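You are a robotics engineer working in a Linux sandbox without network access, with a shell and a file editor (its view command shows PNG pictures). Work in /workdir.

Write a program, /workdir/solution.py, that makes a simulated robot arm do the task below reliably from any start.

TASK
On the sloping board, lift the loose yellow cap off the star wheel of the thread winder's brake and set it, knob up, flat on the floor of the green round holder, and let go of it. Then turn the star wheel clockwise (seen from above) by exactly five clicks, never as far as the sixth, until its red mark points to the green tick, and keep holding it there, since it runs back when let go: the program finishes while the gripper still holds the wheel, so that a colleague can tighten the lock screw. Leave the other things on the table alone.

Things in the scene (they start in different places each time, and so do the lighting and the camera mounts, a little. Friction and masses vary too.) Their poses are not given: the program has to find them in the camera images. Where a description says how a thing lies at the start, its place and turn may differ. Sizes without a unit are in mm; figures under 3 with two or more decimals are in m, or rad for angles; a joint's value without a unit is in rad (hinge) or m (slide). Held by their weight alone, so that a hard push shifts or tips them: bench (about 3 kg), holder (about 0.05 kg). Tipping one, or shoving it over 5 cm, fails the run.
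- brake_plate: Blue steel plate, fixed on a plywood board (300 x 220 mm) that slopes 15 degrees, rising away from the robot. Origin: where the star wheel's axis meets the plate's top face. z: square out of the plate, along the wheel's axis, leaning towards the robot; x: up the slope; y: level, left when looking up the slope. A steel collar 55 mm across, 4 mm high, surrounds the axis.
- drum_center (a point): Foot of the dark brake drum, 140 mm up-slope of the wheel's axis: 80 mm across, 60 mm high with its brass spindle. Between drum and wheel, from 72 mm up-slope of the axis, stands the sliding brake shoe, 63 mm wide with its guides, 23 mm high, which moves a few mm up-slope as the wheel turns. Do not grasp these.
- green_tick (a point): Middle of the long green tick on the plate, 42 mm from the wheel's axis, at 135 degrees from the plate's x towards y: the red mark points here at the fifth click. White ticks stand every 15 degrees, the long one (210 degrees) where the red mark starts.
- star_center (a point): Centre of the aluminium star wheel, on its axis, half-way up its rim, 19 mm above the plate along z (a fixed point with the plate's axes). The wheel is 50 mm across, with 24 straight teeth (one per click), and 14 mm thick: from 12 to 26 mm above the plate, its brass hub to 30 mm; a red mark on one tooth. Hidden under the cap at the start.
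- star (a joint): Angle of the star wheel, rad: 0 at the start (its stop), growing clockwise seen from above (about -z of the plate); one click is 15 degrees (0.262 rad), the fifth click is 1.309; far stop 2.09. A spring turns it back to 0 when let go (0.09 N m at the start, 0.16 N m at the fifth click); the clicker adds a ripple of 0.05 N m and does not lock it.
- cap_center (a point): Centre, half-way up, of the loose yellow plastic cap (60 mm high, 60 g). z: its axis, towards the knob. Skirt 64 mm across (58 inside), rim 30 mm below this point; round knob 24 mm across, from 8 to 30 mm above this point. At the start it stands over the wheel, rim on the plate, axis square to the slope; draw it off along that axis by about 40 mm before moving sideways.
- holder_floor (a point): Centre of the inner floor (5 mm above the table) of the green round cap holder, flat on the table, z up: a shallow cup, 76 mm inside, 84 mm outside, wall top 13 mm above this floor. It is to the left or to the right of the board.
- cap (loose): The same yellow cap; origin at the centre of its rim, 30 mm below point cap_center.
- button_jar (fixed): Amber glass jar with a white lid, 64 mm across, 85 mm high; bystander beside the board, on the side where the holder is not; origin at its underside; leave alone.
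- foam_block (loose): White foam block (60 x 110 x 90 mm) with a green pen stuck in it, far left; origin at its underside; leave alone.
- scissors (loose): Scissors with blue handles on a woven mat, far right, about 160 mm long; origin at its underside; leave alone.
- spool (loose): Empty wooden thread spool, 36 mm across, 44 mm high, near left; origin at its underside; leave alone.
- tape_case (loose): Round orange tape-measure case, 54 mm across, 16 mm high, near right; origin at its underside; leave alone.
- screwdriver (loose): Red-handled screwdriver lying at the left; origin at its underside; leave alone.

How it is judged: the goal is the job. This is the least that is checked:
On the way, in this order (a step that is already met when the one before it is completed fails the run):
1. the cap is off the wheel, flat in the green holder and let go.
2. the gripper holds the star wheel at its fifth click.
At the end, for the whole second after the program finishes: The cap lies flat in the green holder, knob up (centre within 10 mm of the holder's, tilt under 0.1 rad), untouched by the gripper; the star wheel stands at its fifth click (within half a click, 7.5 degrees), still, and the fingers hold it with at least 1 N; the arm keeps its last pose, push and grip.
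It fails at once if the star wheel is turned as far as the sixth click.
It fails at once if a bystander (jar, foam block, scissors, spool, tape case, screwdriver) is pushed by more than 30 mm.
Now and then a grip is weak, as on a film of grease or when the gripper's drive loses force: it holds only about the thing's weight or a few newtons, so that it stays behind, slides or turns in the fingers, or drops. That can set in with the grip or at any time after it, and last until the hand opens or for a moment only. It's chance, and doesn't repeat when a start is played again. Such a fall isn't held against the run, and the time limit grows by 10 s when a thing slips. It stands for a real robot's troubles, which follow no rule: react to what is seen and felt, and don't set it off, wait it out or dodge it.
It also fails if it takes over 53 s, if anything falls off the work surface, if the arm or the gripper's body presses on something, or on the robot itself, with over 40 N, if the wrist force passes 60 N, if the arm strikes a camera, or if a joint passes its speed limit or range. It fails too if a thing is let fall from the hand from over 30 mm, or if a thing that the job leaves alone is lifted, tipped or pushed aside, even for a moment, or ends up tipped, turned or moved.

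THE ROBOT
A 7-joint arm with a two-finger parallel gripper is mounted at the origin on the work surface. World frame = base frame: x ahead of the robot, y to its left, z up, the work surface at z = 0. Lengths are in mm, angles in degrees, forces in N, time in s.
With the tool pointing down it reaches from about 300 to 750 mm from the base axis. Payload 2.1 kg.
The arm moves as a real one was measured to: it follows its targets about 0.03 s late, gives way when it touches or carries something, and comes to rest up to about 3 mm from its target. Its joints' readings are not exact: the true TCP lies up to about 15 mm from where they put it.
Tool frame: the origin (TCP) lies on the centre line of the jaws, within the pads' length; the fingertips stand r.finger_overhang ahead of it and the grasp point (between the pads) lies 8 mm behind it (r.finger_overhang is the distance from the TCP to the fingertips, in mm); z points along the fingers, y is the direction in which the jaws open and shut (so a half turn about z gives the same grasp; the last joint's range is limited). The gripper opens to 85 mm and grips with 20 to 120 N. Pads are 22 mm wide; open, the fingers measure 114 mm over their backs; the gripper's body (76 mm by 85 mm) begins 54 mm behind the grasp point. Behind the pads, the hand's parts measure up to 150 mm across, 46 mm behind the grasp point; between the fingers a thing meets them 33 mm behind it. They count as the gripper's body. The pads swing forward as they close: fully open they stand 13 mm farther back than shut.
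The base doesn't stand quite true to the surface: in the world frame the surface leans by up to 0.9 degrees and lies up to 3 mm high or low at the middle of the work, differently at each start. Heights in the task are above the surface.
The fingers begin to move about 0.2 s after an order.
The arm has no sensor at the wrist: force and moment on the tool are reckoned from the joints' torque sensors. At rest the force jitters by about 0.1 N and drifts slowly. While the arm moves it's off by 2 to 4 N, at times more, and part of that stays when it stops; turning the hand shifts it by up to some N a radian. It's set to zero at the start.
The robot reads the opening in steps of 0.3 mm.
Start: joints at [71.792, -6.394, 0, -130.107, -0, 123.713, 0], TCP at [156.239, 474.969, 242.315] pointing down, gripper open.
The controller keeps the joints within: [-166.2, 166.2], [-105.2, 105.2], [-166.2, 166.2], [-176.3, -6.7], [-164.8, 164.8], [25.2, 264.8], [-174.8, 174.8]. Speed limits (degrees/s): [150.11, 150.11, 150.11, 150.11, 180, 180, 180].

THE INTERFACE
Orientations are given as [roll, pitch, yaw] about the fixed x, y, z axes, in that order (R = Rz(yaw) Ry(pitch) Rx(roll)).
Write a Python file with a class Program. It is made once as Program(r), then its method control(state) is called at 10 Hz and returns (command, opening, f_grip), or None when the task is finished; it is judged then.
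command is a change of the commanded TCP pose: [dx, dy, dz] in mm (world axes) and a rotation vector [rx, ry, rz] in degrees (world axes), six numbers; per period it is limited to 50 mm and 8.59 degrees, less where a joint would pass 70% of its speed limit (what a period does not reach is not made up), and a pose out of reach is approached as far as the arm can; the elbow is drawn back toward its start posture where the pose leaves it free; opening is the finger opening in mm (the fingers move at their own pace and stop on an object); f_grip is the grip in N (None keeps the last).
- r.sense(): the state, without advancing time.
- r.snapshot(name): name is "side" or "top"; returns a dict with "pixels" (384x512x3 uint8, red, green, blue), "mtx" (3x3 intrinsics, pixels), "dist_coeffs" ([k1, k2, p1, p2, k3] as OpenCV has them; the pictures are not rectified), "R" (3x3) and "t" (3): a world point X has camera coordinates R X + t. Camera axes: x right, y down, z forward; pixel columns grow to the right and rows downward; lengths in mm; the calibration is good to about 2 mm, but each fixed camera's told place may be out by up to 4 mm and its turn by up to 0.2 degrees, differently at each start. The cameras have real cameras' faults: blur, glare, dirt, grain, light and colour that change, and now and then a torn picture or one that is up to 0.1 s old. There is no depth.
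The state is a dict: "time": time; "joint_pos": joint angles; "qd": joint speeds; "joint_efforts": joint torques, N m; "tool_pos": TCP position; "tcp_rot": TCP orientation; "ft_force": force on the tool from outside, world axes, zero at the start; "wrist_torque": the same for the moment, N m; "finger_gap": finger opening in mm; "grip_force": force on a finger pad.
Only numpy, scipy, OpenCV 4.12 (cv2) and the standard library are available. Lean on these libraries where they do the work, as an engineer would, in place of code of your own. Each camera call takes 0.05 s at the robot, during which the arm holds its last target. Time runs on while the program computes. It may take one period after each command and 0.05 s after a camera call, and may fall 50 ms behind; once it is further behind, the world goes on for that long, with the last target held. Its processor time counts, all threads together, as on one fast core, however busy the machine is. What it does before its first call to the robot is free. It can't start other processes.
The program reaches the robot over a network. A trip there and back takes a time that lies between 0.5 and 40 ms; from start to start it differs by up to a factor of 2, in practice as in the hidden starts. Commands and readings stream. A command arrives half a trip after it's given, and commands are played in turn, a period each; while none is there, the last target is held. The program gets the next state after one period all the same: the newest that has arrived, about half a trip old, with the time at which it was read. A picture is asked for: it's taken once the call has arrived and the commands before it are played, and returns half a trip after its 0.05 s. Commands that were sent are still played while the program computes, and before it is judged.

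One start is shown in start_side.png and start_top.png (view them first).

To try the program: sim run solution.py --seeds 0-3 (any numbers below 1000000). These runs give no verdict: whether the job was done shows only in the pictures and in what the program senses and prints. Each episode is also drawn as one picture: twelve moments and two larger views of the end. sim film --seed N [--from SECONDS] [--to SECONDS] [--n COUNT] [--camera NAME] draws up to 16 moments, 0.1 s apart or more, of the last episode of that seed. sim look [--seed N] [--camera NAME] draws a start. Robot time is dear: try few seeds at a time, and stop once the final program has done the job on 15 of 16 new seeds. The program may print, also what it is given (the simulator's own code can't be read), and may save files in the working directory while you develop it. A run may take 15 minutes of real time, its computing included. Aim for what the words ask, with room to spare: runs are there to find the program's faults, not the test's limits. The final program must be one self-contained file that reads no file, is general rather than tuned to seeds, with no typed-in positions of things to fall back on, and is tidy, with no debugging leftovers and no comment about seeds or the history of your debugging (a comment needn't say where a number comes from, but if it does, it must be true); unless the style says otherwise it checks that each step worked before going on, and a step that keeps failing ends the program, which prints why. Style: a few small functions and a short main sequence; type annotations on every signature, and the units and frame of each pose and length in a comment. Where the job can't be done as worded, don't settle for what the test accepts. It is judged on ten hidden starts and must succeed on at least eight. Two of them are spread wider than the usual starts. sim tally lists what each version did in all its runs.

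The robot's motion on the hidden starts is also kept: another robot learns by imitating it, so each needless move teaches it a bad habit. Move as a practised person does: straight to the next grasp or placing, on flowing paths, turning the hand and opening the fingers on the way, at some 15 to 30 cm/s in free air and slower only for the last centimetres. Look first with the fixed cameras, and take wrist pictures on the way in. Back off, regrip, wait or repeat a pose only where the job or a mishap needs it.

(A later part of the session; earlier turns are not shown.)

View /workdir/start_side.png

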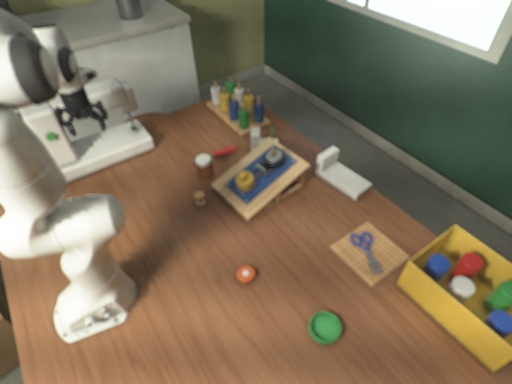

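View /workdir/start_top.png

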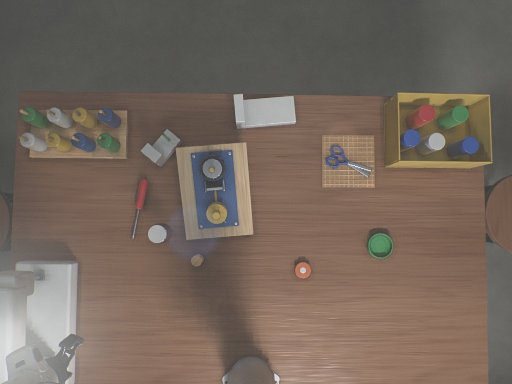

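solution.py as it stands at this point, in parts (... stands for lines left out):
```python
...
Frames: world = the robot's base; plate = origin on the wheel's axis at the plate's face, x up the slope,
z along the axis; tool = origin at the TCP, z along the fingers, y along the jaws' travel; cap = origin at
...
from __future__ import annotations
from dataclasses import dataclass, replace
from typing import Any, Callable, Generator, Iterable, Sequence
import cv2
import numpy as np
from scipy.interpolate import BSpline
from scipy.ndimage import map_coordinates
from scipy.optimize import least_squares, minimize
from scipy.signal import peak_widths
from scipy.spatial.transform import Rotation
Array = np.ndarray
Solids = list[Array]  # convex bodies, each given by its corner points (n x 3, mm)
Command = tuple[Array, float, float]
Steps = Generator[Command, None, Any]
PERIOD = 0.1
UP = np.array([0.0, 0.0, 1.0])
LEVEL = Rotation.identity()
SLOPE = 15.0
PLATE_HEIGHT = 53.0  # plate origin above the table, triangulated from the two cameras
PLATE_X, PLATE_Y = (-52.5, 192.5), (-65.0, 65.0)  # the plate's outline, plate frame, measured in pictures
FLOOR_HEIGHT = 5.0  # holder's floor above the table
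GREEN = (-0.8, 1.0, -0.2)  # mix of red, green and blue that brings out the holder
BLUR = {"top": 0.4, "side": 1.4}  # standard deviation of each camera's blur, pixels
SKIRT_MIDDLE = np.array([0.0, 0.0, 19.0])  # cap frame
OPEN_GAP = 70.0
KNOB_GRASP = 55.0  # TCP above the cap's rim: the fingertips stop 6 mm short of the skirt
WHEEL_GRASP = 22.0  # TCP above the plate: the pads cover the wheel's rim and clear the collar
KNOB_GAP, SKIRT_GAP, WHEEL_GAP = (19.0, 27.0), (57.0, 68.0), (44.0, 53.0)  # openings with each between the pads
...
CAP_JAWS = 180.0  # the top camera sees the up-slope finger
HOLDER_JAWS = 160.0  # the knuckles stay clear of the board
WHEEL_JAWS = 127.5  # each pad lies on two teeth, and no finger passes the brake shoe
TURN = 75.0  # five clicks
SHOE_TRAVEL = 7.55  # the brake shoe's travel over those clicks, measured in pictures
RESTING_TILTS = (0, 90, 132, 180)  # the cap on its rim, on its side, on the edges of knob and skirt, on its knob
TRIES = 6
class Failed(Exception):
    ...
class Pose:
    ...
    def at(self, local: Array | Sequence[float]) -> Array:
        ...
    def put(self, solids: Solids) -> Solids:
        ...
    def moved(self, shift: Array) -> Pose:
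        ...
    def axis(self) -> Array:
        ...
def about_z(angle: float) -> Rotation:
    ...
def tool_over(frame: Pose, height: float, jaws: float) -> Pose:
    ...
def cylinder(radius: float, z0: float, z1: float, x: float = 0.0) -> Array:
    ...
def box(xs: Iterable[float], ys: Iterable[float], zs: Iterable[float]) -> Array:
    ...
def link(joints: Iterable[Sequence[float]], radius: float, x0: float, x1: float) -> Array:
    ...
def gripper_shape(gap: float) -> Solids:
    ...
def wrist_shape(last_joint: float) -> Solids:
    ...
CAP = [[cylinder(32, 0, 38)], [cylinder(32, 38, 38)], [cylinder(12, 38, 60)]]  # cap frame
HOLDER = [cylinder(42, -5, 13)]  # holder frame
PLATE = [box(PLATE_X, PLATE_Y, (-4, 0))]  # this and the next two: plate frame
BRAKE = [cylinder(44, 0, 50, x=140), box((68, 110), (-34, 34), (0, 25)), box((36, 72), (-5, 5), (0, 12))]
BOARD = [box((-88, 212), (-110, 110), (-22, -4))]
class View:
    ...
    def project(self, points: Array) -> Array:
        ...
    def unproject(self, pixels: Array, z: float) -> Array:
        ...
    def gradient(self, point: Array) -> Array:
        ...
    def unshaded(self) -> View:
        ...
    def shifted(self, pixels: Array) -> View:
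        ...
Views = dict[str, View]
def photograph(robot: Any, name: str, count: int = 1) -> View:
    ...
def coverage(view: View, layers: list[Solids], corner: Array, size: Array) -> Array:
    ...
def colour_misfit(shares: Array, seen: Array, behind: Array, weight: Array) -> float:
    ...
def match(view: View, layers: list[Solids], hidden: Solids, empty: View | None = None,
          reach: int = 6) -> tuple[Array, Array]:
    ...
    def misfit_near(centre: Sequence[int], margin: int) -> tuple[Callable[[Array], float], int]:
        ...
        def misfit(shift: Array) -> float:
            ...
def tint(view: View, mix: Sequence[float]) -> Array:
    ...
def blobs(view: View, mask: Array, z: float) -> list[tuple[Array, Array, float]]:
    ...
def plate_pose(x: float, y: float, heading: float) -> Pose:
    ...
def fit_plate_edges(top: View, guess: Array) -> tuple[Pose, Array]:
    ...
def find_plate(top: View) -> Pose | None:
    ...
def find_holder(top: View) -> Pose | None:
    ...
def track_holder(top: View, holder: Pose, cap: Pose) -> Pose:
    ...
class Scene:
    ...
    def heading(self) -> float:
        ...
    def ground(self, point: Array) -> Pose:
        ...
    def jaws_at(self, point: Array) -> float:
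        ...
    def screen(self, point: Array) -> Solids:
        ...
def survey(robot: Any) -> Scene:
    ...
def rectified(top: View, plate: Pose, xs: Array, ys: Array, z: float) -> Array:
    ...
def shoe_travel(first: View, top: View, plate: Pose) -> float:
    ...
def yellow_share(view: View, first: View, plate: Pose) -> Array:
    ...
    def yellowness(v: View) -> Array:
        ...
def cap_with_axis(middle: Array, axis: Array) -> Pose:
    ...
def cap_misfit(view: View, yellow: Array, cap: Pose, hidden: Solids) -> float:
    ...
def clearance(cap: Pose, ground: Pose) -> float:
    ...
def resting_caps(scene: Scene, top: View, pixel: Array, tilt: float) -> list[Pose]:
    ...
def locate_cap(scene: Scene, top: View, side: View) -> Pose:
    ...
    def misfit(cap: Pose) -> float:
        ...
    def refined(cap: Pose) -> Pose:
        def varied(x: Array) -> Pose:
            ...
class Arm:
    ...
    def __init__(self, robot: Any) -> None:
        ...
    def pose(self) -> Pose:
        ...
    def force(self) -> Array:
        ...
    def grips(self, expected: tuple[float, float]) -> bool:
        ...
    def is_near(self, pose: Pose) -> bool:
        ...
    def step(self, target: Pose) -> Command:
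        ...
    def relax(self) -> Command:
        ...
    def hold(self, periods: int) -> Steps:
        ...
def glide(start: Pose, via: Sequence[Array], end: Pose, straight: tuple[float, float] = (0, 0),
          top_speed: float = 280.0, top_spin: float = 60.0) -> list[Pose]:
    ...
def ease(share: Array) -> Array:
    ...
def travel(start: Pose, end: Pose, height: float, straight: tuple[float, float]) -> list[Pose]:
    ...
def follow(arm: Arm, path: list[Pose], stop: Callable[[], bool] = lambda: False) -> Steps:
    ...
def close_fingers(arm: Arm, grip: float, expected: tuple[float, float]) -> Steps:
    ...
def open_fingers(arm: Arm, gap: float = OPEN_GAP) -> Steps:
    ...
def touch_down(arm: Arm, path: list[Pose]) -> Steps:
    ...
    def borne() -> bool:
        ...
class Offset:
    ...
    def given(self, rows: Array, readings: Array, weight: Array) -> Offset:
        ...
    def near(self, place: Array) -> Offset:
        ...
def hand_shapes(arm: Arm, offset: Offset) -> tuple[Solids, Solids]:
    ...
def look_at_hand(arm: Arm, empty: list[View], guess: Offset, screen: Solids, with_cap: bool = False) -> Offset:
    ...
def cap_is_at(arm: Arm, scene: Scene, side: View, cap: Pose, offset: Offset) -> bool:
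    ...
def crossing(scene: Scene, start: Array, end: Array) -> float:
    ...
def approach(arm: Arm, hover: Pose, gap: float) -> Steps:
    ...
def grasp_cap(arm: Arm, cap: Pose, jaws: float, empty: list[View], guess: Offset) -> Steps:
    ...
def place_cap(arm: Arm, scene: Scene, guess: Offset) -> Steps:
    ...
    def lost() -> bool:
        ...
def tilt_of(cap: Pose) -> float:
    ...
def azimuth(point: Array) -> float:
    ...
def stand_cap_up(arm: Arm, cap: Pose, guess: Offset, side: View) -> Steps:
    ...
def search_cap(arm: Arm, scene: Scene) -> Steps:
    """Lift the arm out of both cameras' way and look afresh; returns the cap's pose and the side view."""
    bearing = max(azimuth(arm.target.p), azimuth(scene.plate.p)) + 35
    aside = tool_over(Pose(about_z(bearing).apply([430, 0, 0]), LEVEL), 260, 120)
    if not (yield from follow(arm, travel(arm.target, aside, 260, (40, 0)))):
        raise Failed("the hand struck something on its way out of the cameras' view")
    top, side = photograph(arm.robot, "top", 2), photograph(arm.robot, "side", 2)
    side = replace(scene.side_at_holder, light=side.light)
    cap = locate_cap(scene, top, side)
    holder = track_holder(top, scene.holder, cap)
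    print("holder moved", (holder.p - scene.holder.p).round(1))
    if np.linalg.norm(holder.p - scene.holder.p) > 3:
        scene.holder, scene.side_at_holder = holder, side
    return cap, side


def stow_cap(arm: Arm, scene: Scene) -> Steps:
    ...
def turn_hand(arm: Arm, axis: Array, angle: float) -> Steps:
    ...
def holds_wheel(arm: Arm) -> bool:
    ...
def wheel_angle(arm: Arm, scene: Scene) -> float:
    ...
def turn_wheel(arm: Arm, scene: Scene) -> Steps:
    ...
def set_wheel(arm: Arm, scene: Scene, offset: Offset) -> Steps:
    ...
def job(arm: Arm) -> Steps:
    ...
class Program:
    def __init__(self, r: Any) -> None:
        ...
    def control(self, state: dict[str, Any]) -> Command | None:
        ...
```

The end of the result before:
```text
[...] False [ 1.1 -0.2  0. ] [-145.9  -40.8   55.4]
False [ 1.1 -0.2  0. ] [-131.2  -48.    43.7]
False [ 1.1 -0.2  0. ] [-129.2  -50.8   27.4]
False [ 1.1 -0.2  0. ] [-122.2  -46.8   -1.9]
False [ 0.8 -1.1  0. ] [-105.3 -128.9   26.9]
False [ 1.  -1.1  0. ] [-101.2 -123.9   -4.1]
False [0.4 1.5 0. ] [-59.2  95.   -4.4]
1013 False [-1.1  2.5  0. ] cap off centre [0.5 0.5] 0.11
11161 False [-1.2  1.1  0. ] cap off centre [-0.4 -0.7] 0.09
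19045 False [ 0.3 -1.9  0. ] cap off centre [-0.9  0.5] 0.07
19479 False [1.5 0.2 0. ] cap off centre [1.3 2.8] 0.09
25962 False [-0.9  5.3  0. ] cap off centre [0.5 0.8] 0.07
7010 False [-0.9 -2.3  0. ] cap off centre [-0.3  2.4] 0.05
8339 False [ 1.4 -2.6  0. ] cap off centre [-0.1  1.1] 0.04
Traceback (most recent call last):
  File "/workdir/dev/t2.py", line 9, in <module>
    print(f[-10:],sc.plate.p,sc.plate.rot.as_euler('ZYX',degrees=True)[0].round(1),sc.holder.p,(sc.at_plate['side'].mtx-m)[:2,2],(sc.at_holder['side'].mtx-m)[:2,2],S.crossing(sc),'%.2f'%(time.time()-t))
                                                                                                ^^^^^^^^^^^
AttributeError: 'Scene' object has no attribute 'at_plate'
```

```bash
cd /workdir; cp solution.py dev/verbose.py; python3 - <<'E'
import re
s=open('solution.py').read()
s=''.join(l for l in s.splitlines(True) if not(re.match(r'\s*print\(',l) and 'Stopped' not in l))
s=s.replace("scene.holder.p) > 3:","scene.holder.p) > 4:")
open('solution.py','w').write(s)
E
cat -n solution.py | sed -n '1,150p'
```

```bash
cd /workdir; sleep 1; cat -n solution.py | sed -n '440,800p'; awk 'length>120{print FILENAME":"FNR": "length}' solution.py
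```

```text
     1	"""Lift the cap off the brake's star wheel, set it in the holder, turn the wheel five clicks and hold it.
     2	
     3	Lengths are in mm, angles in degrees, forces in N and times in s unless a comment says otherwise.
     4	Frames: world = the robot's base; plate = origin on the wheel's axis at the plate's face, x up the slope,
     5	z along the axis; tool = origin at the TCP, z along the fingers, y along the jaws' travel; cap = origin at
     6	the centre of its rim, z towards the knob; holder = origin at the centre of its floor, z up.
     7	"""
     8	from __future__ import annotations
     9	
    10	from dataclasses import dataclass, replace
    11	from typing import Any, Callable, Generator, Iterable, Sequence
    12	
    13	import cv2
    14	import numpy as np
    15	from scipy.interpolate import BSpline
    16	from scipy.ndimage import map_coordinates
    17	from scipy.optimize import least_squares, minimize
    18	from scipy.signal import peak_widths
    19	from scipy.spatial.transform import Rotation
    20	
    21	Array = np.ndarray
    22	Solids = list[Array]  # convex bodies, each given by its corner points (n x 3, mm)
    23	Command = tuple[Array, float, float]
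    24	Steps = Generator[Command, None, Any]
    25	
    26	PERIOD = 0.1
    27	UP = np.array([0.0, 0.0, 1.0])
    28	LEVEL = Rotation.identity()
    29	SLOPE = 15.0
    30	PLATE_HEIGHT = 53.0  # plate origin above the table, triangulated from the two cameras
    31	PLATE_X, PLATE_Y = (-52.5, 192.5), (-65.0, 65.0)  # the plate's outline, plate frame, measured in pictures
    32	FLOOR_HEIGHT = 5.0  # holder's floor above the table
    33	GREEN = (-0.8, 1.0, -0.2)  # mix of red, green and blue that brings out the holder
    34	BLUR = {"top": 0.4, "side": 1.4}  # standard deviation of each camera's blur, pixels
    35	
    36	SKIRT_MIDDLE = np.array([0.0, 0.0, 19.0])  # cap frame
    37	OPEN_GAP = 70.0
    38	KNOB_GRASP = 55.0  # TCP above the cap's rim: the fingertips stop 6 mm short of the skirt
    39	WHEEL_GRASP = 22.0  # TCP above the plate: the pads cover the wheel's rim and clear the collar
    40	KNOB_GAP, SKIRT_GAP, WHEEL_GAP = (19.0, 27.0), (57.0, 68.0), (44.0, 53.0)  # openings with each between the pads
    41	# Jaw lines, from the plate's x towards its y.
    42	CAP_JAWS = 180.0  # the top camera sees the up-slope finger
    43	HOLDER_JAWS = 160.0  # the knuckles stay clear of the board
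    44	WHEEL_JAWS = 127.5  # each pad lies on two teeth, and no finger passes the brake shoe
    45	TURN = 75.0  # five clicks
    46	SHOE_TRAVEL = 7.55  # the brake shoe's travel over those clicks, measured in pictures
    47	RESTING_TILTS = (0, 90, 132, 180)  # the cap on its rim, on its side, on the edges of knob and skirt, on its knob
    48	TRIES = 6
    49	
    50	
    51	class Failed(Exception):
    52	    """A step cannot be done; the message says why."""
    53	
    54	
    55	# ---------------------------------------------------------------- geometry
    56	
    57	@dataclass(frozen=True)
    58	class Pose:
    59	    """A frame in the world: origin p (mm) and orientation."""
    60	    p: Array
    61	    rot: Rotation
    62	
    63	    def at(self, local: Array | Sequence[float]) -> Array:
    64	        """World position (mm) of points given in this frame (mm)."""
    65	        return self.p + self.rot.apply(local)
    66	
    67	    def put(self, solids: Solids) -> Solids:
    68	        return [self.at(s) for s in solids]
    69	
    70	    def moved(self, shift: Array) -> Pose:
    71	        """This frame shifted along the world's axes (mm)."""
    72	        return Pose(self.p + shift, self.rot)
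    73	
    74	    @property
    75	    def axis(self) -> Array:
    76	        return self.rot.apply(UP)
    77	
    78	
    79	def about_z(angle: float) -> Rotation:
    80	    return Rotation.from_euler("z", angle, degrees=True)
    81	
    82	
    83	def tool_over(frame: Pose, height: float, jaws: float) -> Pose:
    84	    """Tool pose `height` mm up the frame's z, pointing down it, jaw line at `jaws` degrees from its x."""
    85	    return Pose(frame.at([0, 0, height]), frame.rot * Rotation.from_euler("xz", [180, jaws - 90], degrees=True))
    86	
    87	
    88	def cylinder(radius: float, z0: float, z1: float, x: float = 0.0) -> Array:
    89	    a = np.linspace(0, 2 * np.pi, 32, endpoint=False)
    90	    return np.vstack([np.c_[x + radius * np.cos(a), radius * np.sin(a), np.full(32, z)] for z in (z0, z1)])
    91	
    92	
    93	def box(xs: Iterable[float], ys: Iterable[float], zs: Iterable[float]) -> Array:
    94	    return np.array([[x, y, z] for x in xs for y in ys for z in zs], float)
    95	
    96	
    97	def link(joints: Iterable[Sequence[float]], radius: float, x0: float, x1: float) -> Array:
    98	    """A rounded bar through joints (y, z), from x0 to x1 wide."""
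    99	    a = np.linspace(0, 2 * np.pi, 8, endpoint=False)
   100	    return np.array([[x, y + radius * np.cos(t), z + radius * np.sin(t)]
   101	                     for y, z in joints for t in a for x in (x0, x1)])
   102	
   103	
   104	def gripper_shape(gap: float) -> Solids:
   105	    """The gripper at an opening of `gap` mm, tool frame; link sizes were fitted to pictures of it."""
   106	    wide, now = np.arcsin(37 / 57.5), np.arcsin((gap / 2 - 5.7) / 57.5)  # swing of the inner link, rad
   107	    root, drive = np.array([13.2, -90.7]), np.array([30.6, -96.7])
   108	    heel = root + 57.5 * np.array([np.sin(now), np.cos(now)])
   109	    elbow = drive + 32.2 * np.array([np.cos(wide - now), np.sin(wide - now)])
   110	    knuckle = heel + [18, -5.2]
   111	    finger = [box((-11, 11), heel[0] + [-7.5, 3], heel[1] + [6.7, 44.5]),
   112	              link([knuckle, heel, heel + [-4, 5]], 5.5, -7.5, 7.5),
   113	              link([elbow, knuckle], 6.5, -12, 12),
   114	              link([drive, elbow], 4, -5, 5),
   115	              link([root, heel], 6, 8, 15.5), link([root, heel], 6, -15.5, -8),
   116	              link([root + k * (heel - root) for k in (0.2, 0.67)], 4.3, -12, 12)]
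   117	    body = np.r_[cylinder(40, -162, -135), link([(-24, -97), (24, -97), (-13, -78), (13, -78)], 9, -15, 15)]
   118	    return finger + [part * [1, -1, 1] for part in finger] + [body]
   119	
   120	
   121	def wrist_shape(last_joint: float) -> Solids:
   122	    """The links above the gripper, which hide parts of it, tool frame."""
   123	    forearm = np.r_[cylinder(47, -215, -330), box((-135, -50), (-50, 50), (-230, -320))]
   124	    return [cylinder(45, -160, -330), about_z(45).apply(box((0, 92), (-36, 36), (-165, -215))),
   125	            about_z(-last_joint).apply(forearm)]
   126	
   127	
   128	# Each list of solids is one patch of even colour; later ones are drawn over earlier ones.
   129	CAP = [[cylinder(32, 0, 38)], [cylinder(32, 38, 38)], [cylinder(12, 38, 60)]]  # cap frame
   130	HOLDER = [cylinder(42, -5, 13)]  # holder frame
   131	PLATE = [box(PLATE_X, PLATE_Y, (-4, 0))]  # this and the next two: plate frame
   132	BRAKE = [cylinder(44, 0, 50, x=140), box((68, 110), (-34, 34), (0, 25)), box((36, 72), (-5, 5), (0, 12))]
   133	BOARD = [box((-88, 212), (-110, 110), (-22, -4))]
   134	
   135	
   136	# ---------------------------------------------------------------- vision
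   137	
   138	@dataclass(frozen=True)
   139	class View:
   140	    """A picture in linear light (0 to 1) with its camera's calibration."""
   141	    name: str
   142	    light: Array
   143	    mtx: Array
   144	    dist: Array
   145	    rot: Array
   146	    t: Array
   147	
   148	    def project(self, points: Array) -> Array:
   149	        """Pixels of world points (mm)."""
   150	        points = np.reshape(points, (-1, 3)).astype(float)
```

```text
   440	    return caps
   441	
   442	
   443	def locate_cap(scene: Scene, top: View, side: View) -> Pose:
   444	    """The pose of a cap that may lie anywhere and any way up, from its outline in both views."""
   445	    yellow = yellow_share(top, scene.top, scene.plate), yellow_share(side, scene.side_at_plate, scene.plate)
   446	
   447	    def misfit(cap: Pose) -> float:
   448	        middle = cap.at(SKIRT_MIDDLE)
   449	        ground = scene.ground(middle)
   450	        tilt = np.degrees(np.arccos(np.clip(cap.axis @ ground.axis, -1, 1)))
   451	        propped = (clearance(cap, ground) / 40) ** 2 + (np.abs(tilt - np.array(RESTING_TILTS)).min() / 60) ** 2
   452	        return (cap_misfit(top, yellow[0], cap, []) + cap_misfit(side, yellow[1], cap, scene.screen(middle)) / 2
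   453	                + min(propped, 0.04))
   454	
   455	    def refined(cap: Pose) -> Pose:
   456	        def varied(x: Array) -> Pose:
   457	            return cap_with_axis(cap.at(SKIRT_MIDDLE) + x[:3], cap.rot.apply([x[3], x[4], 40]))
   458	        return varied(minimize(lambda x: misfit(varied(x)), np.zeros(5), method="Nelder-Mead",
   459	                               options={"initial_simplex": 4 * np.eye(6, 5), "maxfev": 120}).x)
   460	
   461	    _, _, stats, centroids = cv2.connectedComponentsWithStats((yellow[0] > 0.5).astype(np.uint8))
   462	    pixels = [pixel for pixel, area in zip(centroids, stats[:, cv2.CC_STAT_AREA])
   463	              if 170 < area < 900 and np.hypot(*top.unproject(pixel, 50)[0, :2]) < 820]
   464	    if not pixels:
   465	        raise Failed("the cap is nowhere to be seen within reach")
   466	    fits = [refined(min((cap for pixel in pixels for cap in resting_caps(scene, top, pixel, tilt)), key=misfit))
   467	            for tilt in RESTING_TILTS]
   468	    cap = min(fits, key=misfit)
   469	    if misfit(cap) > 0.6:
   470	        raise Failed("the cap cannot be made out")
   471	    return cap
   472	
   473	
   474	# ---------------------------------------------------------------- motion
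   475	
   476	class Arm:
   477	    """The commanded pose and the newest state. Poses are in the world as the joints' readings place it."""
   478	
   479	    def __init__(self, robot: Any) -> None:
   480	        self.robot, self.state = robot, robot.sense()
   481	        self.target, self.gap, self.grip = self.pose, OPEN_GAP, 40.0
   482	
   483	    @property
   484	    def pose(self) -> Pose:
   485	        return Pose(np.array(self.state["tool_pos"]), Rotation.from_euler("xyz", self.state["tcp_rot"], degrees=True))
   486	
   487	    @property
   488	    def force(self) -> Array:
   489	        return np.array(self.state["ft_force"])
   490	
   491	    def grips(self, expected: tuple[float, float]) -> bool:
   492	        """Whether the opening lies in the given range (mm)."""
   493	        return expected[0] < self.state["finger_gap"] < expected[1]
   494	
   495	    def is_near(self, pose: Pose) -> bool:
   496	        turn = (self.pose.rot * pose.rot.inv()).magnitude()
   497	        return np.linalg.norm(self.pose.p - pose.p) < 6 and np.degrees(turn) < 2
   498	
   499	    def step(self, target: Pose) -> Command:
   500	        change = np.r_[target.p - self.target.p, (target.rot * self.target.rot.inv()).as_rotvec(degrees=True)]
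   501	        self.target = target
   502	        return change, self.gap, self.grip
   503	
   504	    def relax(self) -> Command:
   505	        """Aim for where the hand is, so that it no longer pushes."""
   506	        return self.step(replace(self.target, p=self.pose.p))
   507	
   508	    def hold(self, periods: int) -> Steps:
   509	        for _ in range(periods):
   510	            yield self.step(self.target)
   511	
   512	
   513	def glide(start: Pose, via: Sequence[Array], end: Pose, straight: tuple[float, float] = (0, 0),
   514	          top_speed: float = 280.0, top_spin: float = 60.0) -> list[Pose]:
   515	    """Poses, one a period, along a rounded path past the `via` points (world, mm), within `top_speed` (mm/s) and
   516	    `top_spin` (degrees/s). Over the first and last `straight` mm the hand goes slower and does not turn."""
   517	    points = np.array([start.p, *(via or [(start.p + end.p) / 2]), end.p])
   518	    knots = np.r_[0, 0, np.linspace(0, 1, len(points) - 1), 1, 1]
   519	    curve = BSpline(knots, points, 2)(np.linspace(0, 1, 300))
   520	    piece = np.linalg.norm(np.diff(curve, axis=0), axis=1) + 1e-6
   521	    gone = np.r_[0, np.cumsum(piece)]
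   522	    lead, tail = np.minimum(straight, gone[-1] / 3)
   523	    share = ease(np.clip((gone - lead) / (gone[-1] - lead - tail), 0, 1))
   524	    turn = (end.rot * start.rot.inv()).as_rotvec(degrees=True)
   525	    angle = np.linalg.norm(turn)
   526	    spin = np.minimum(top_spin, 10 + np.sqrt(2 * 300 * angle * np.minimum(share, 1 - share)))  # 300 degrees/s2
   527	    bend = np.linalg.norm(np.gradient(np.gradient(curve, gone, axis=0), gone, axis=0), axis=1)
   528	    speed = np.minimum(spin / (angle * np.gradient(share, gone) + 1e-6), np.sqrt(900 / (bend + 1e-6)))  # 900 mm/s2
   529	    speed = np.minimum(speed, np.where((gone < lead) | (gone[-1] - gone < tail), 120, top_speed))
   530	    speed[[0, -1]] = 0
   531	    speed = np.sqrt((speed ** 2 + 2 * 500 * np.abs(gone[:, None] - gone)).min(axis=1))  # 500 mm/s2
   532	    clock = np.r_[0, np.cumsum(2 * piece / (speed[1:] + speed[:-1]))]
   533	    ticks = np.linspace(0, clock[-1], int(np.ceil(clock[-1] / PERIOD)) + 1)[1:]
   534	    return [Pose(np.array([np.interp(t, clock, c) for c in curve.T]),
   535	                 Rotation.from_rotvec(turn * np.interp(t, clock, share), degrees=True) * start.rot) for t in ticks]
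   536	
   537	
   538	def ease(share: Array) -> Array:
   539	    return share ** 2 * (3 - 2 * share)
   540	
   541	
   542	def travel(start: Pose, end: Pose, height: float, straight: tuple[float, float]) -> list[Pose]:
   543	    """A path out along the fingers, across at `height` (world, mm) and in along the fingers; its first and last
   544	    `straight` mm keep to those lines."""
   545	    ends = []
   546	    for pose, run in zip((start, end), straight):
   547	        rise = max((height - pose.p[2]) / -pose.axis[2], 1.4 * run, 5)
   548	        ends.append([pose.p - k * pose.axis for k in (max(0.6 * run, 2), rise)])
   549	    return glide(start, [*ends[0], (ends[0][1] + ends[1][1]) / 2, *ends[1][::-1]], end, straight)
   550	
   551	
   552	def follow(arm: Arm, path: list[Pose], stop: Callable[[], bool] = lambda: False) -> Steps:
   553	    """Play a path; returns whether its end was reached before `stop` or a knock (over 22 N) ended it. What the
   554	    controller cut off at a joint's speed limit is made up at the end."""
   555	    end = path[-1]
   556	    for _ in range(3):
   557	        for pose in path:
   558	            yield arm.step(pose)
   559	            if stop() or np.linalg.norm(arm.force) > 22:
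   560	                return False
   561	        if not arm.is_near(end):
   562	            yield from arm.hold(2)
   563	        if arm.is_near(end):
   564	            return True
   565	        arm.target = arm.pose
   566	        path = glide(arm.target, [], end, top_speed=100, top_spin=30)
   567	    return False
   568	
   569	
   570	def close_fingers(arm: Arm, grip: float, expected: tuple[float, float]) -> Steps:
   571	    """Close and let the fingers centre the hand on the thing; returns whether the opening is as expected."""
   572	    wide, arm.gap, arm.grip = arm.state["finger_gap"], 0.0, grip
   573	    for _ in range(15):
   574	        before = arm.state["finger_gap"]
   575	        yield from arm.hold(1)
   576	        if arm.state["grip_force"] > grip / 2 or (before < wide - 2 and before - arm.state["finger_gap"] < 0.4):
   577	            break
   578	    yield arm.relax()
   579	    return arm.grips(expected)
   580	
   581	
   582	def open_fingers(arm: Arm, gap: float = OPEN_GAP) -> Steps:
   583	    """Take the load off the hand and open towards `gap` (mm) until the pads are clear of what they held."""
   584	    clear, arm.gap = min(arm.state["finger_gap"] + 12, gap - 2), gap
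   585	    yield arm.relax()
   586	    for _ in range(10):
   587	        if arm.state["finger_gap"] > clear:
   588	            return
   589	        yield from arm.hold(1)
   590	    raise Failed("the fingers do not open")
   591	
   592	
   593	def touch_down(arm: Arm, path: list[Pose]) -> Steps:
   594	    """Follow a slow path downwards until something bears the hand."""
   595	    forces, heights = [arm.force[2]], [arm.pose.p[2]]
   596	
   597	    def borne() -> bool:
   598	        rise, sunk = arm.force[2] - np.median(forces[-6:]), heights[-1] - arm.pose.p[2]
   599	        forces.append(arm.force[2])
   600	        heights.append(arm.pose.p[2])
   601	        return rise > 8 or (rise > 4 and sunk < 2.5 and len(forces) > 4)
   602	    yield from follow(arm, path, borne)
   603	
   604	
   605	# ---------------------------------------------------------------- the job
   606	
   607	@dataclass(frozen=True)
   608	class Offset:
   609	    """Where the cameras see the TCP less where the joints put it (world, mm), near the world point `place`."""
   610	    mean: Array
   611	    cov: Array
   612	    place: Array
   613	
   614	    def given(self, rows: Array, readings: Array, weight: Array) -> Offset:
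   615	        """Updated with readings of rows @ offset."""
   616	        cov = np.linalg.inv(np.linalg.inv(self.cov) + rows.T @ weight @ rows)
   617	        return Offset(self.mean + cov @ rows.T @ weight @ (readings - rows @ self.mean), cov, self.place)
   618	
   619	    def near(self, place: Array) -> Offset:
   620	        """The forecast for another place: the joints' share of it swings round with the arm."""
   621	        swing = azimuth(place) - azimuth(self.place)
   622	        return Offset(about_z(0.75 * swing).apply(self.mean), np.diag([2.5, 2.5, 3.0]) ** 2, place)
   623	
   624	
   625	def hand_shapes(arm: Arm, offset: Offset) -> tuple[Solids, Solids]:
   626	    """The gripper and the wrist, world frame."""
   627	    hand = arm.pose.moved(offset.mean)
   628	    return hand.put(gripper_shape(arm.state["finger_gap"])), hand.put(wrist_shape(arm.state["joint_pos"][6]))
   629	
   630	
   631	def look_at_hand(arm: Arm, empty: list[View], guess: Offset, screen: Solids, with_cap: bool = False) -> Offset:
   632	    """Improve the offset with a picture of the resting hand from each camera that has an `empty` view."""
   633	    views = [(replace(old, light=photograph(arm.robot, old.name).light), old) for old in empty]
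   634	    arm.state = arm.robot.sense()
   635	    hand, offset = arm.pose.moved(guess.mean), guess
   636	    gripper, wrist = hand_shapes(arm, guess)
   637	    cap = Pose(hand.at([0, 0, KNOB_GRASP]), hand.rot * Rotation.from_euler("x", 180, degrees=True))
   638	    layers = [cap.put(solids) for solids in CAP if with_cap] + [gripper]
   639	    for view, old in views:
   640	        shift, weight = match(view, layers, wrist + screen, old, reach=4 if with_cap else 8)
   641	        rows = view.gradient(hand.p)
   642	        offset = offset.given(rows, shift + rows @ guess.mean, weight)
   643	    return offset
   644	
   645	
   646	def cap_is_at(arm: Arm, scene: Scene, side: View, cap: Pose, offset: Offset) -> bool:
   647	    """Whether the side camera, calibrated as in `side`, sees the cap at that pose past the hand."""
   648	    yellow = yellow_share(photograph(arm.robot, "side"), scene.side_at_plate, scene.plate)
   649	    gripper, wrist = hand_shapes(arm, offset)
   650	    misfit = cap_misfit(side, yellow, cap, gripper + wrist + scene.screen(cap.p))
   651	    return misfit < 0.25
   652	
   653	
   654	def crossing(scene: Scene, start: Array, end: Array) -> float:
   655	    """Height (world, mm) at which the TCP, with the cap under it, clears all between two world points."""
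   656	    line = np.linspace(start, end, 30)
   657	    near_drum = np.linalg.norm((line - scene.plate.at([140, 0, 30]))[:, :2], axis=1).min() < 125
   658	    return KNOB_GRASP + (185 if near_drum else 125)
   659	
   660	
   661	def approach(arm: Arm, hover: Pose, gap: float) -> Steps:
   662	    """Swing in over a pose, setting the fingers to `gap` (mm) on the way, and come to rest there."""
   663	    arm.gap = gap
   664	    above = min(70, np.linalg.norm(hover.p - arm.target.p) / 5)
   665	    if not (yield from follow(arm, glide(arm.target, [hover.p - above * hover.axis], hover))):
   666	        raise Failed("the hand struck something on its way to the cap")
   667	    yield from arm.hold(1)
   668	
   669	
   670	def grasp_cap(arm: Arm, cap: Pose, jaws: float, empty: list[View], guess: Offset) -> Steps:
   671	    """Take the standing cap by its knob, looking at the hand on the way in; returns (held, offset)."""
   672	    yield from approach(arm, tool_over(cap, KNOB_GRASP + 35, jaws).moved(-guess.mean), OPEN_GAP)
   673	    offset = look_at_hand(arm, empty, guess, [])
   674	    grasp = tool_over(cap, KNOB_GRASP, jaws).moved(-offset.mean)
   675	    if not (yield from follow(arm, glide(arm.target, [grasp.p + 18 * cap.axis], grasp, top_speed=80))):
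   676	        return False, offset
   677	    if not (yield from close_fingers(arm, 40, KNOB_GAP)):
   678	        return False, offset
   679	    across = grasp.rot.apply([[0, 1, 0]])
   680	    return True, offset.given(across, across @ (cap.p - arm.pose.p), 3 * np.eye(1))
   681	
   682	
   683	def place_cap(arm: Arm, scene: Scene, guess: Offset) -> Steps:
   684	    """Carry the cap to the holder, set it down and let go; returns whether it was felt and seen on the floor."""
   685	    def lost() -> bool:
   686	        return not arm.grips(KNOB_GAP)
   687	
   688	    jaws = scene.jaws_at(scene.holder.p)
   689	    hover = tool_over(scene.holder, KNOB_GRASP + 30, jaws).moved(-guess.mean)
   690	    height = crossing(scene, arm.target.p, hover.p)
   691	    if np.linalg.norm((hover.p - arm.target.p)[:2]) < 90 and arm.target.p[2] < hover.p[2]:
   692	        height = hover.p[2]
   693	    arrived = yield from follow(arm, travel(arm.target, hover, height, (min(45, hover.p[2] + 40 - arm.target.p[2]), 0)), lost)
   694	    yield from arm.hold(1)
   695	    if lost():
   696	        return False
   697	    if not arrived:
   698	        raise Failed("the cap struck something on its way to the holder")
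   699	    offset = look_at_hand(arm, [scene.side_at_holder], guess, scene.screen(hover.p), with_cap=True)
   700	    seat = tool_over(scene.holder, KNOB_GRASP, jaws).moved(-offset.mean)
   701	    yield from touch_down(arm, glide(arm.target, [seat.p + 24 * UP, seat.p + 15 * UP], seat.moved(-15 * UP), top_speed=40))
   702	    on_floor = not lost() and abs(arm.pose.p[2] - seat.p[2]) < 6.5  # half the height of the holder's wall
   703	    yield from open_fingers(arm)
   704	    return on_floor and cap_is_at(arm, scene, scene.side_at_holder, scene.holder, offset)
   705	
   706	
   707	def tilt_of(cap: Pose) -> float:
   708	    return float(np.degrees(np.arccos(np.clip(cap.axis[2], -1, 1))))
   709	
   710	
   711	def azimuth(point: Array) -> float:
   712	    return float(np.degrees(np.arctan2(point[1], point[0])))
   713	
   714	
   715	def stand_cap_up(arm: Arm, cap: Pose, guess: Offset, side: View) -> Steps:
   716	    """Take a toppled cap by its skirt and set it down in its next more upright resting pose. From its side it is
   717	    swung to 30 degrees, from where it settles on its rim."""
   718	    swing = tilt_of(cap) - max(tilt for tilt in (0, 30, *RESTING_TILTS) if tilt < tilt_of(cap) - 25)
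   719	    hinge = about_z(azimuth(cap.axis)).apply([0, 1, 0])
   720	    jaws = azimuth(cap.p) + (azimuth(hinge) - azimuth(cap.p)) % 180
   721	    level = tool_over(Pose(cap.at(SKIRT_MIDDLE), LEVEL), 0, jaws)
   722	    grasp = Pose(level.p, Rotation.from_rotvec(0.45 * swing * hinge, degrees=True) * level.rot)
   723	    yield from approach(arm, grasp.moved(-70 * grasp.axis - guess.mean), 85)
   724	    grasp = grasp.moved(-look_at_hand(arm, [side], guess, []).mean)
   725	    if not (yield from follow(arm, glide(arm.target, [], grasp, top_speed=70))):
   726	        yield arm.relax()
   727	        raise Failed("the toppled cap lies where the fingers cannot get round it")
   728	    if (yield from close_fingers(arm, 40, SKIRT_GAP)):
   729	        raised = Pose(arm.target.p + 20 * UP, Rotation.from_rotvec(-swing * hinge, degrees=True) * arm.target.rot)
   730	        yield from follow(arm, glide(arm.target, [], raised, (6, 0), top_spin=40))
   731	        yield from touch_down(arm, glide(arm.target, [], arm.target.moved(-45 * UP), top_speed=40))
   732	    yield from open_fingers(arm, 85)
   733	
   734	
   735	def search_cap(arm: Arm, scene: Scene) -> Steps:
   736	    """Lift the arm out of both cameras' way and look afresh; returns the cap's pose and the side view."""
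   737	    bearing = max(azimuth(arm.target.p), azimuth(scene.plate.p)) + 35
   738	    aside = tool_over(Pose(about_z(bearing).apply([430, 0, 0]), LEVEL), 260, 120)
   739	    if not (yield from follow(arm, travel(arm.target, aside, 260, (40, 0)))):
   740	        raise Failed("the hand struck something on its way out of the cameras' view")
   741	    top, side = photograph(arm.robot, "top", 2), photograph(arm.robot, "side", 2)
   742	    side = replace(scene.side_at_holder, light=side.light)
   743	    cap = locate_cap(scene, top, side)
   744	    holder = track_holder(top, scene.holder, cap)
   745	    if np.linalg.norm(holder.p - scene.holder.p) > 4:
   746	        scene.holder, scene.side_at_holder = holder, side
   747	    return cap, side
   748	
   749	
   750	def stow_cap(arm: Arm, scene: Scene) -> Steps:
   751	    """Move the cap from the wheel into the holder, fetching it again from wherever it slips to; returns the
   752	    hand's offset at the wheel."""
   753	    cap, side = scene.plate, scene.side_at_plate
   754	    at_wheel = Offset(np.zeros(3), 8.0 ** 2 * np.eye(3), scene.plate.p)
   755	    for _ in range(TRIES):
   756	        held = False
   757	        if cap is scene.plate:
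   758	            guess = replace(at_wheel, cov=8.0 ** 2 * np.eye(3))
   759	            held, at_wheel = yield from grasp_cap(arm, cap, CAP_JAWS, [scene.top, side], guess)
   760	        elif tilt_of(cap) < 40:
   761	            held, _ = yield from grasp_cap(arm, cap, scene.jaws_at(cap.p), [side], at_wheel.near(cap.p))
   762	        else:
   763	            yield from stand_cap_up(arm, cap, at_wheel.near(cap.p), side)
   764	        if held and (yield from place_cap(arm, scene, at_wheel.near(scene.holder.p))):
   765	            return at_wheel
   766	        yield from open_fingers(arm, max(arm.gap, OPEN_GAP))
   767	        if cap is scene.plate and cap_is_at(arm, scene, side, cap, at_wheel):
   768	            continue
   769	        cap, side = yield from search_cap(arm, scene)
   770	        if np.linalg.norm(cap.p - scene.holder.p) < 7 and tilt_of(cap) < 7:
   771	            return at_wheel
   772	    raise Failed("the cap could not be set flat in the holder")
   773	
   774	
   775	def turn_hand(arm: Arm, axis: Array, angle: float) -> Steps:
   776	    """Turn clockwise about a world axis, letting the wheel guide the hand's place; stops if the grip fails."""
   777	    start = arm.target.rot
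   778	    for share in ease(np.linspace(0, 1, int(abs(angle) / 5) + 4)[1:]):
   779	        rot = Rotation.from_rotvec(-axis * angle * share, degrees=True) * start
   780	        yield arm.step(Pose(arm.target.p + 0.3 * (arm.pose.p - arm.target.p), rot))
   781	        if not holds_wheel(arm):
   782	            return False
   783	    return True
   784	
   785	
   786	def holds_wheel(arm: Arm) -> bool:
   787	    return arm.grips(WHEEL_GAP) and arm.state["grip_force"] > arm.grip / 2
   788	
   789	
   790	def wheel_angle(arm: Arm, scene: Scene) -> float:
   791	    """The wheel's angle, read from how far it has pushed the brake shoe."""
   792	    angle = TURN * shoe_travel(scene.top, photograph(arm.robot, "top", 2), scene.plate) / SHOE_TRAVEL
   793	    arm.state = arm.robot.sense()
   794	    return angle
   795	
   796	
   797	def turn_wheel(arm: Arm, scene: Scene) -> Steps:
   798	    """Turn the gripped wheel to its fifth click, making up for a small slip; returns whether it stands there."""
   799	    missing = TURN
   800	    for _ in range(3):
solution.py:401: 122
solution.py:402: 121
solution.py:693: 126
solution.py:701: 123
```

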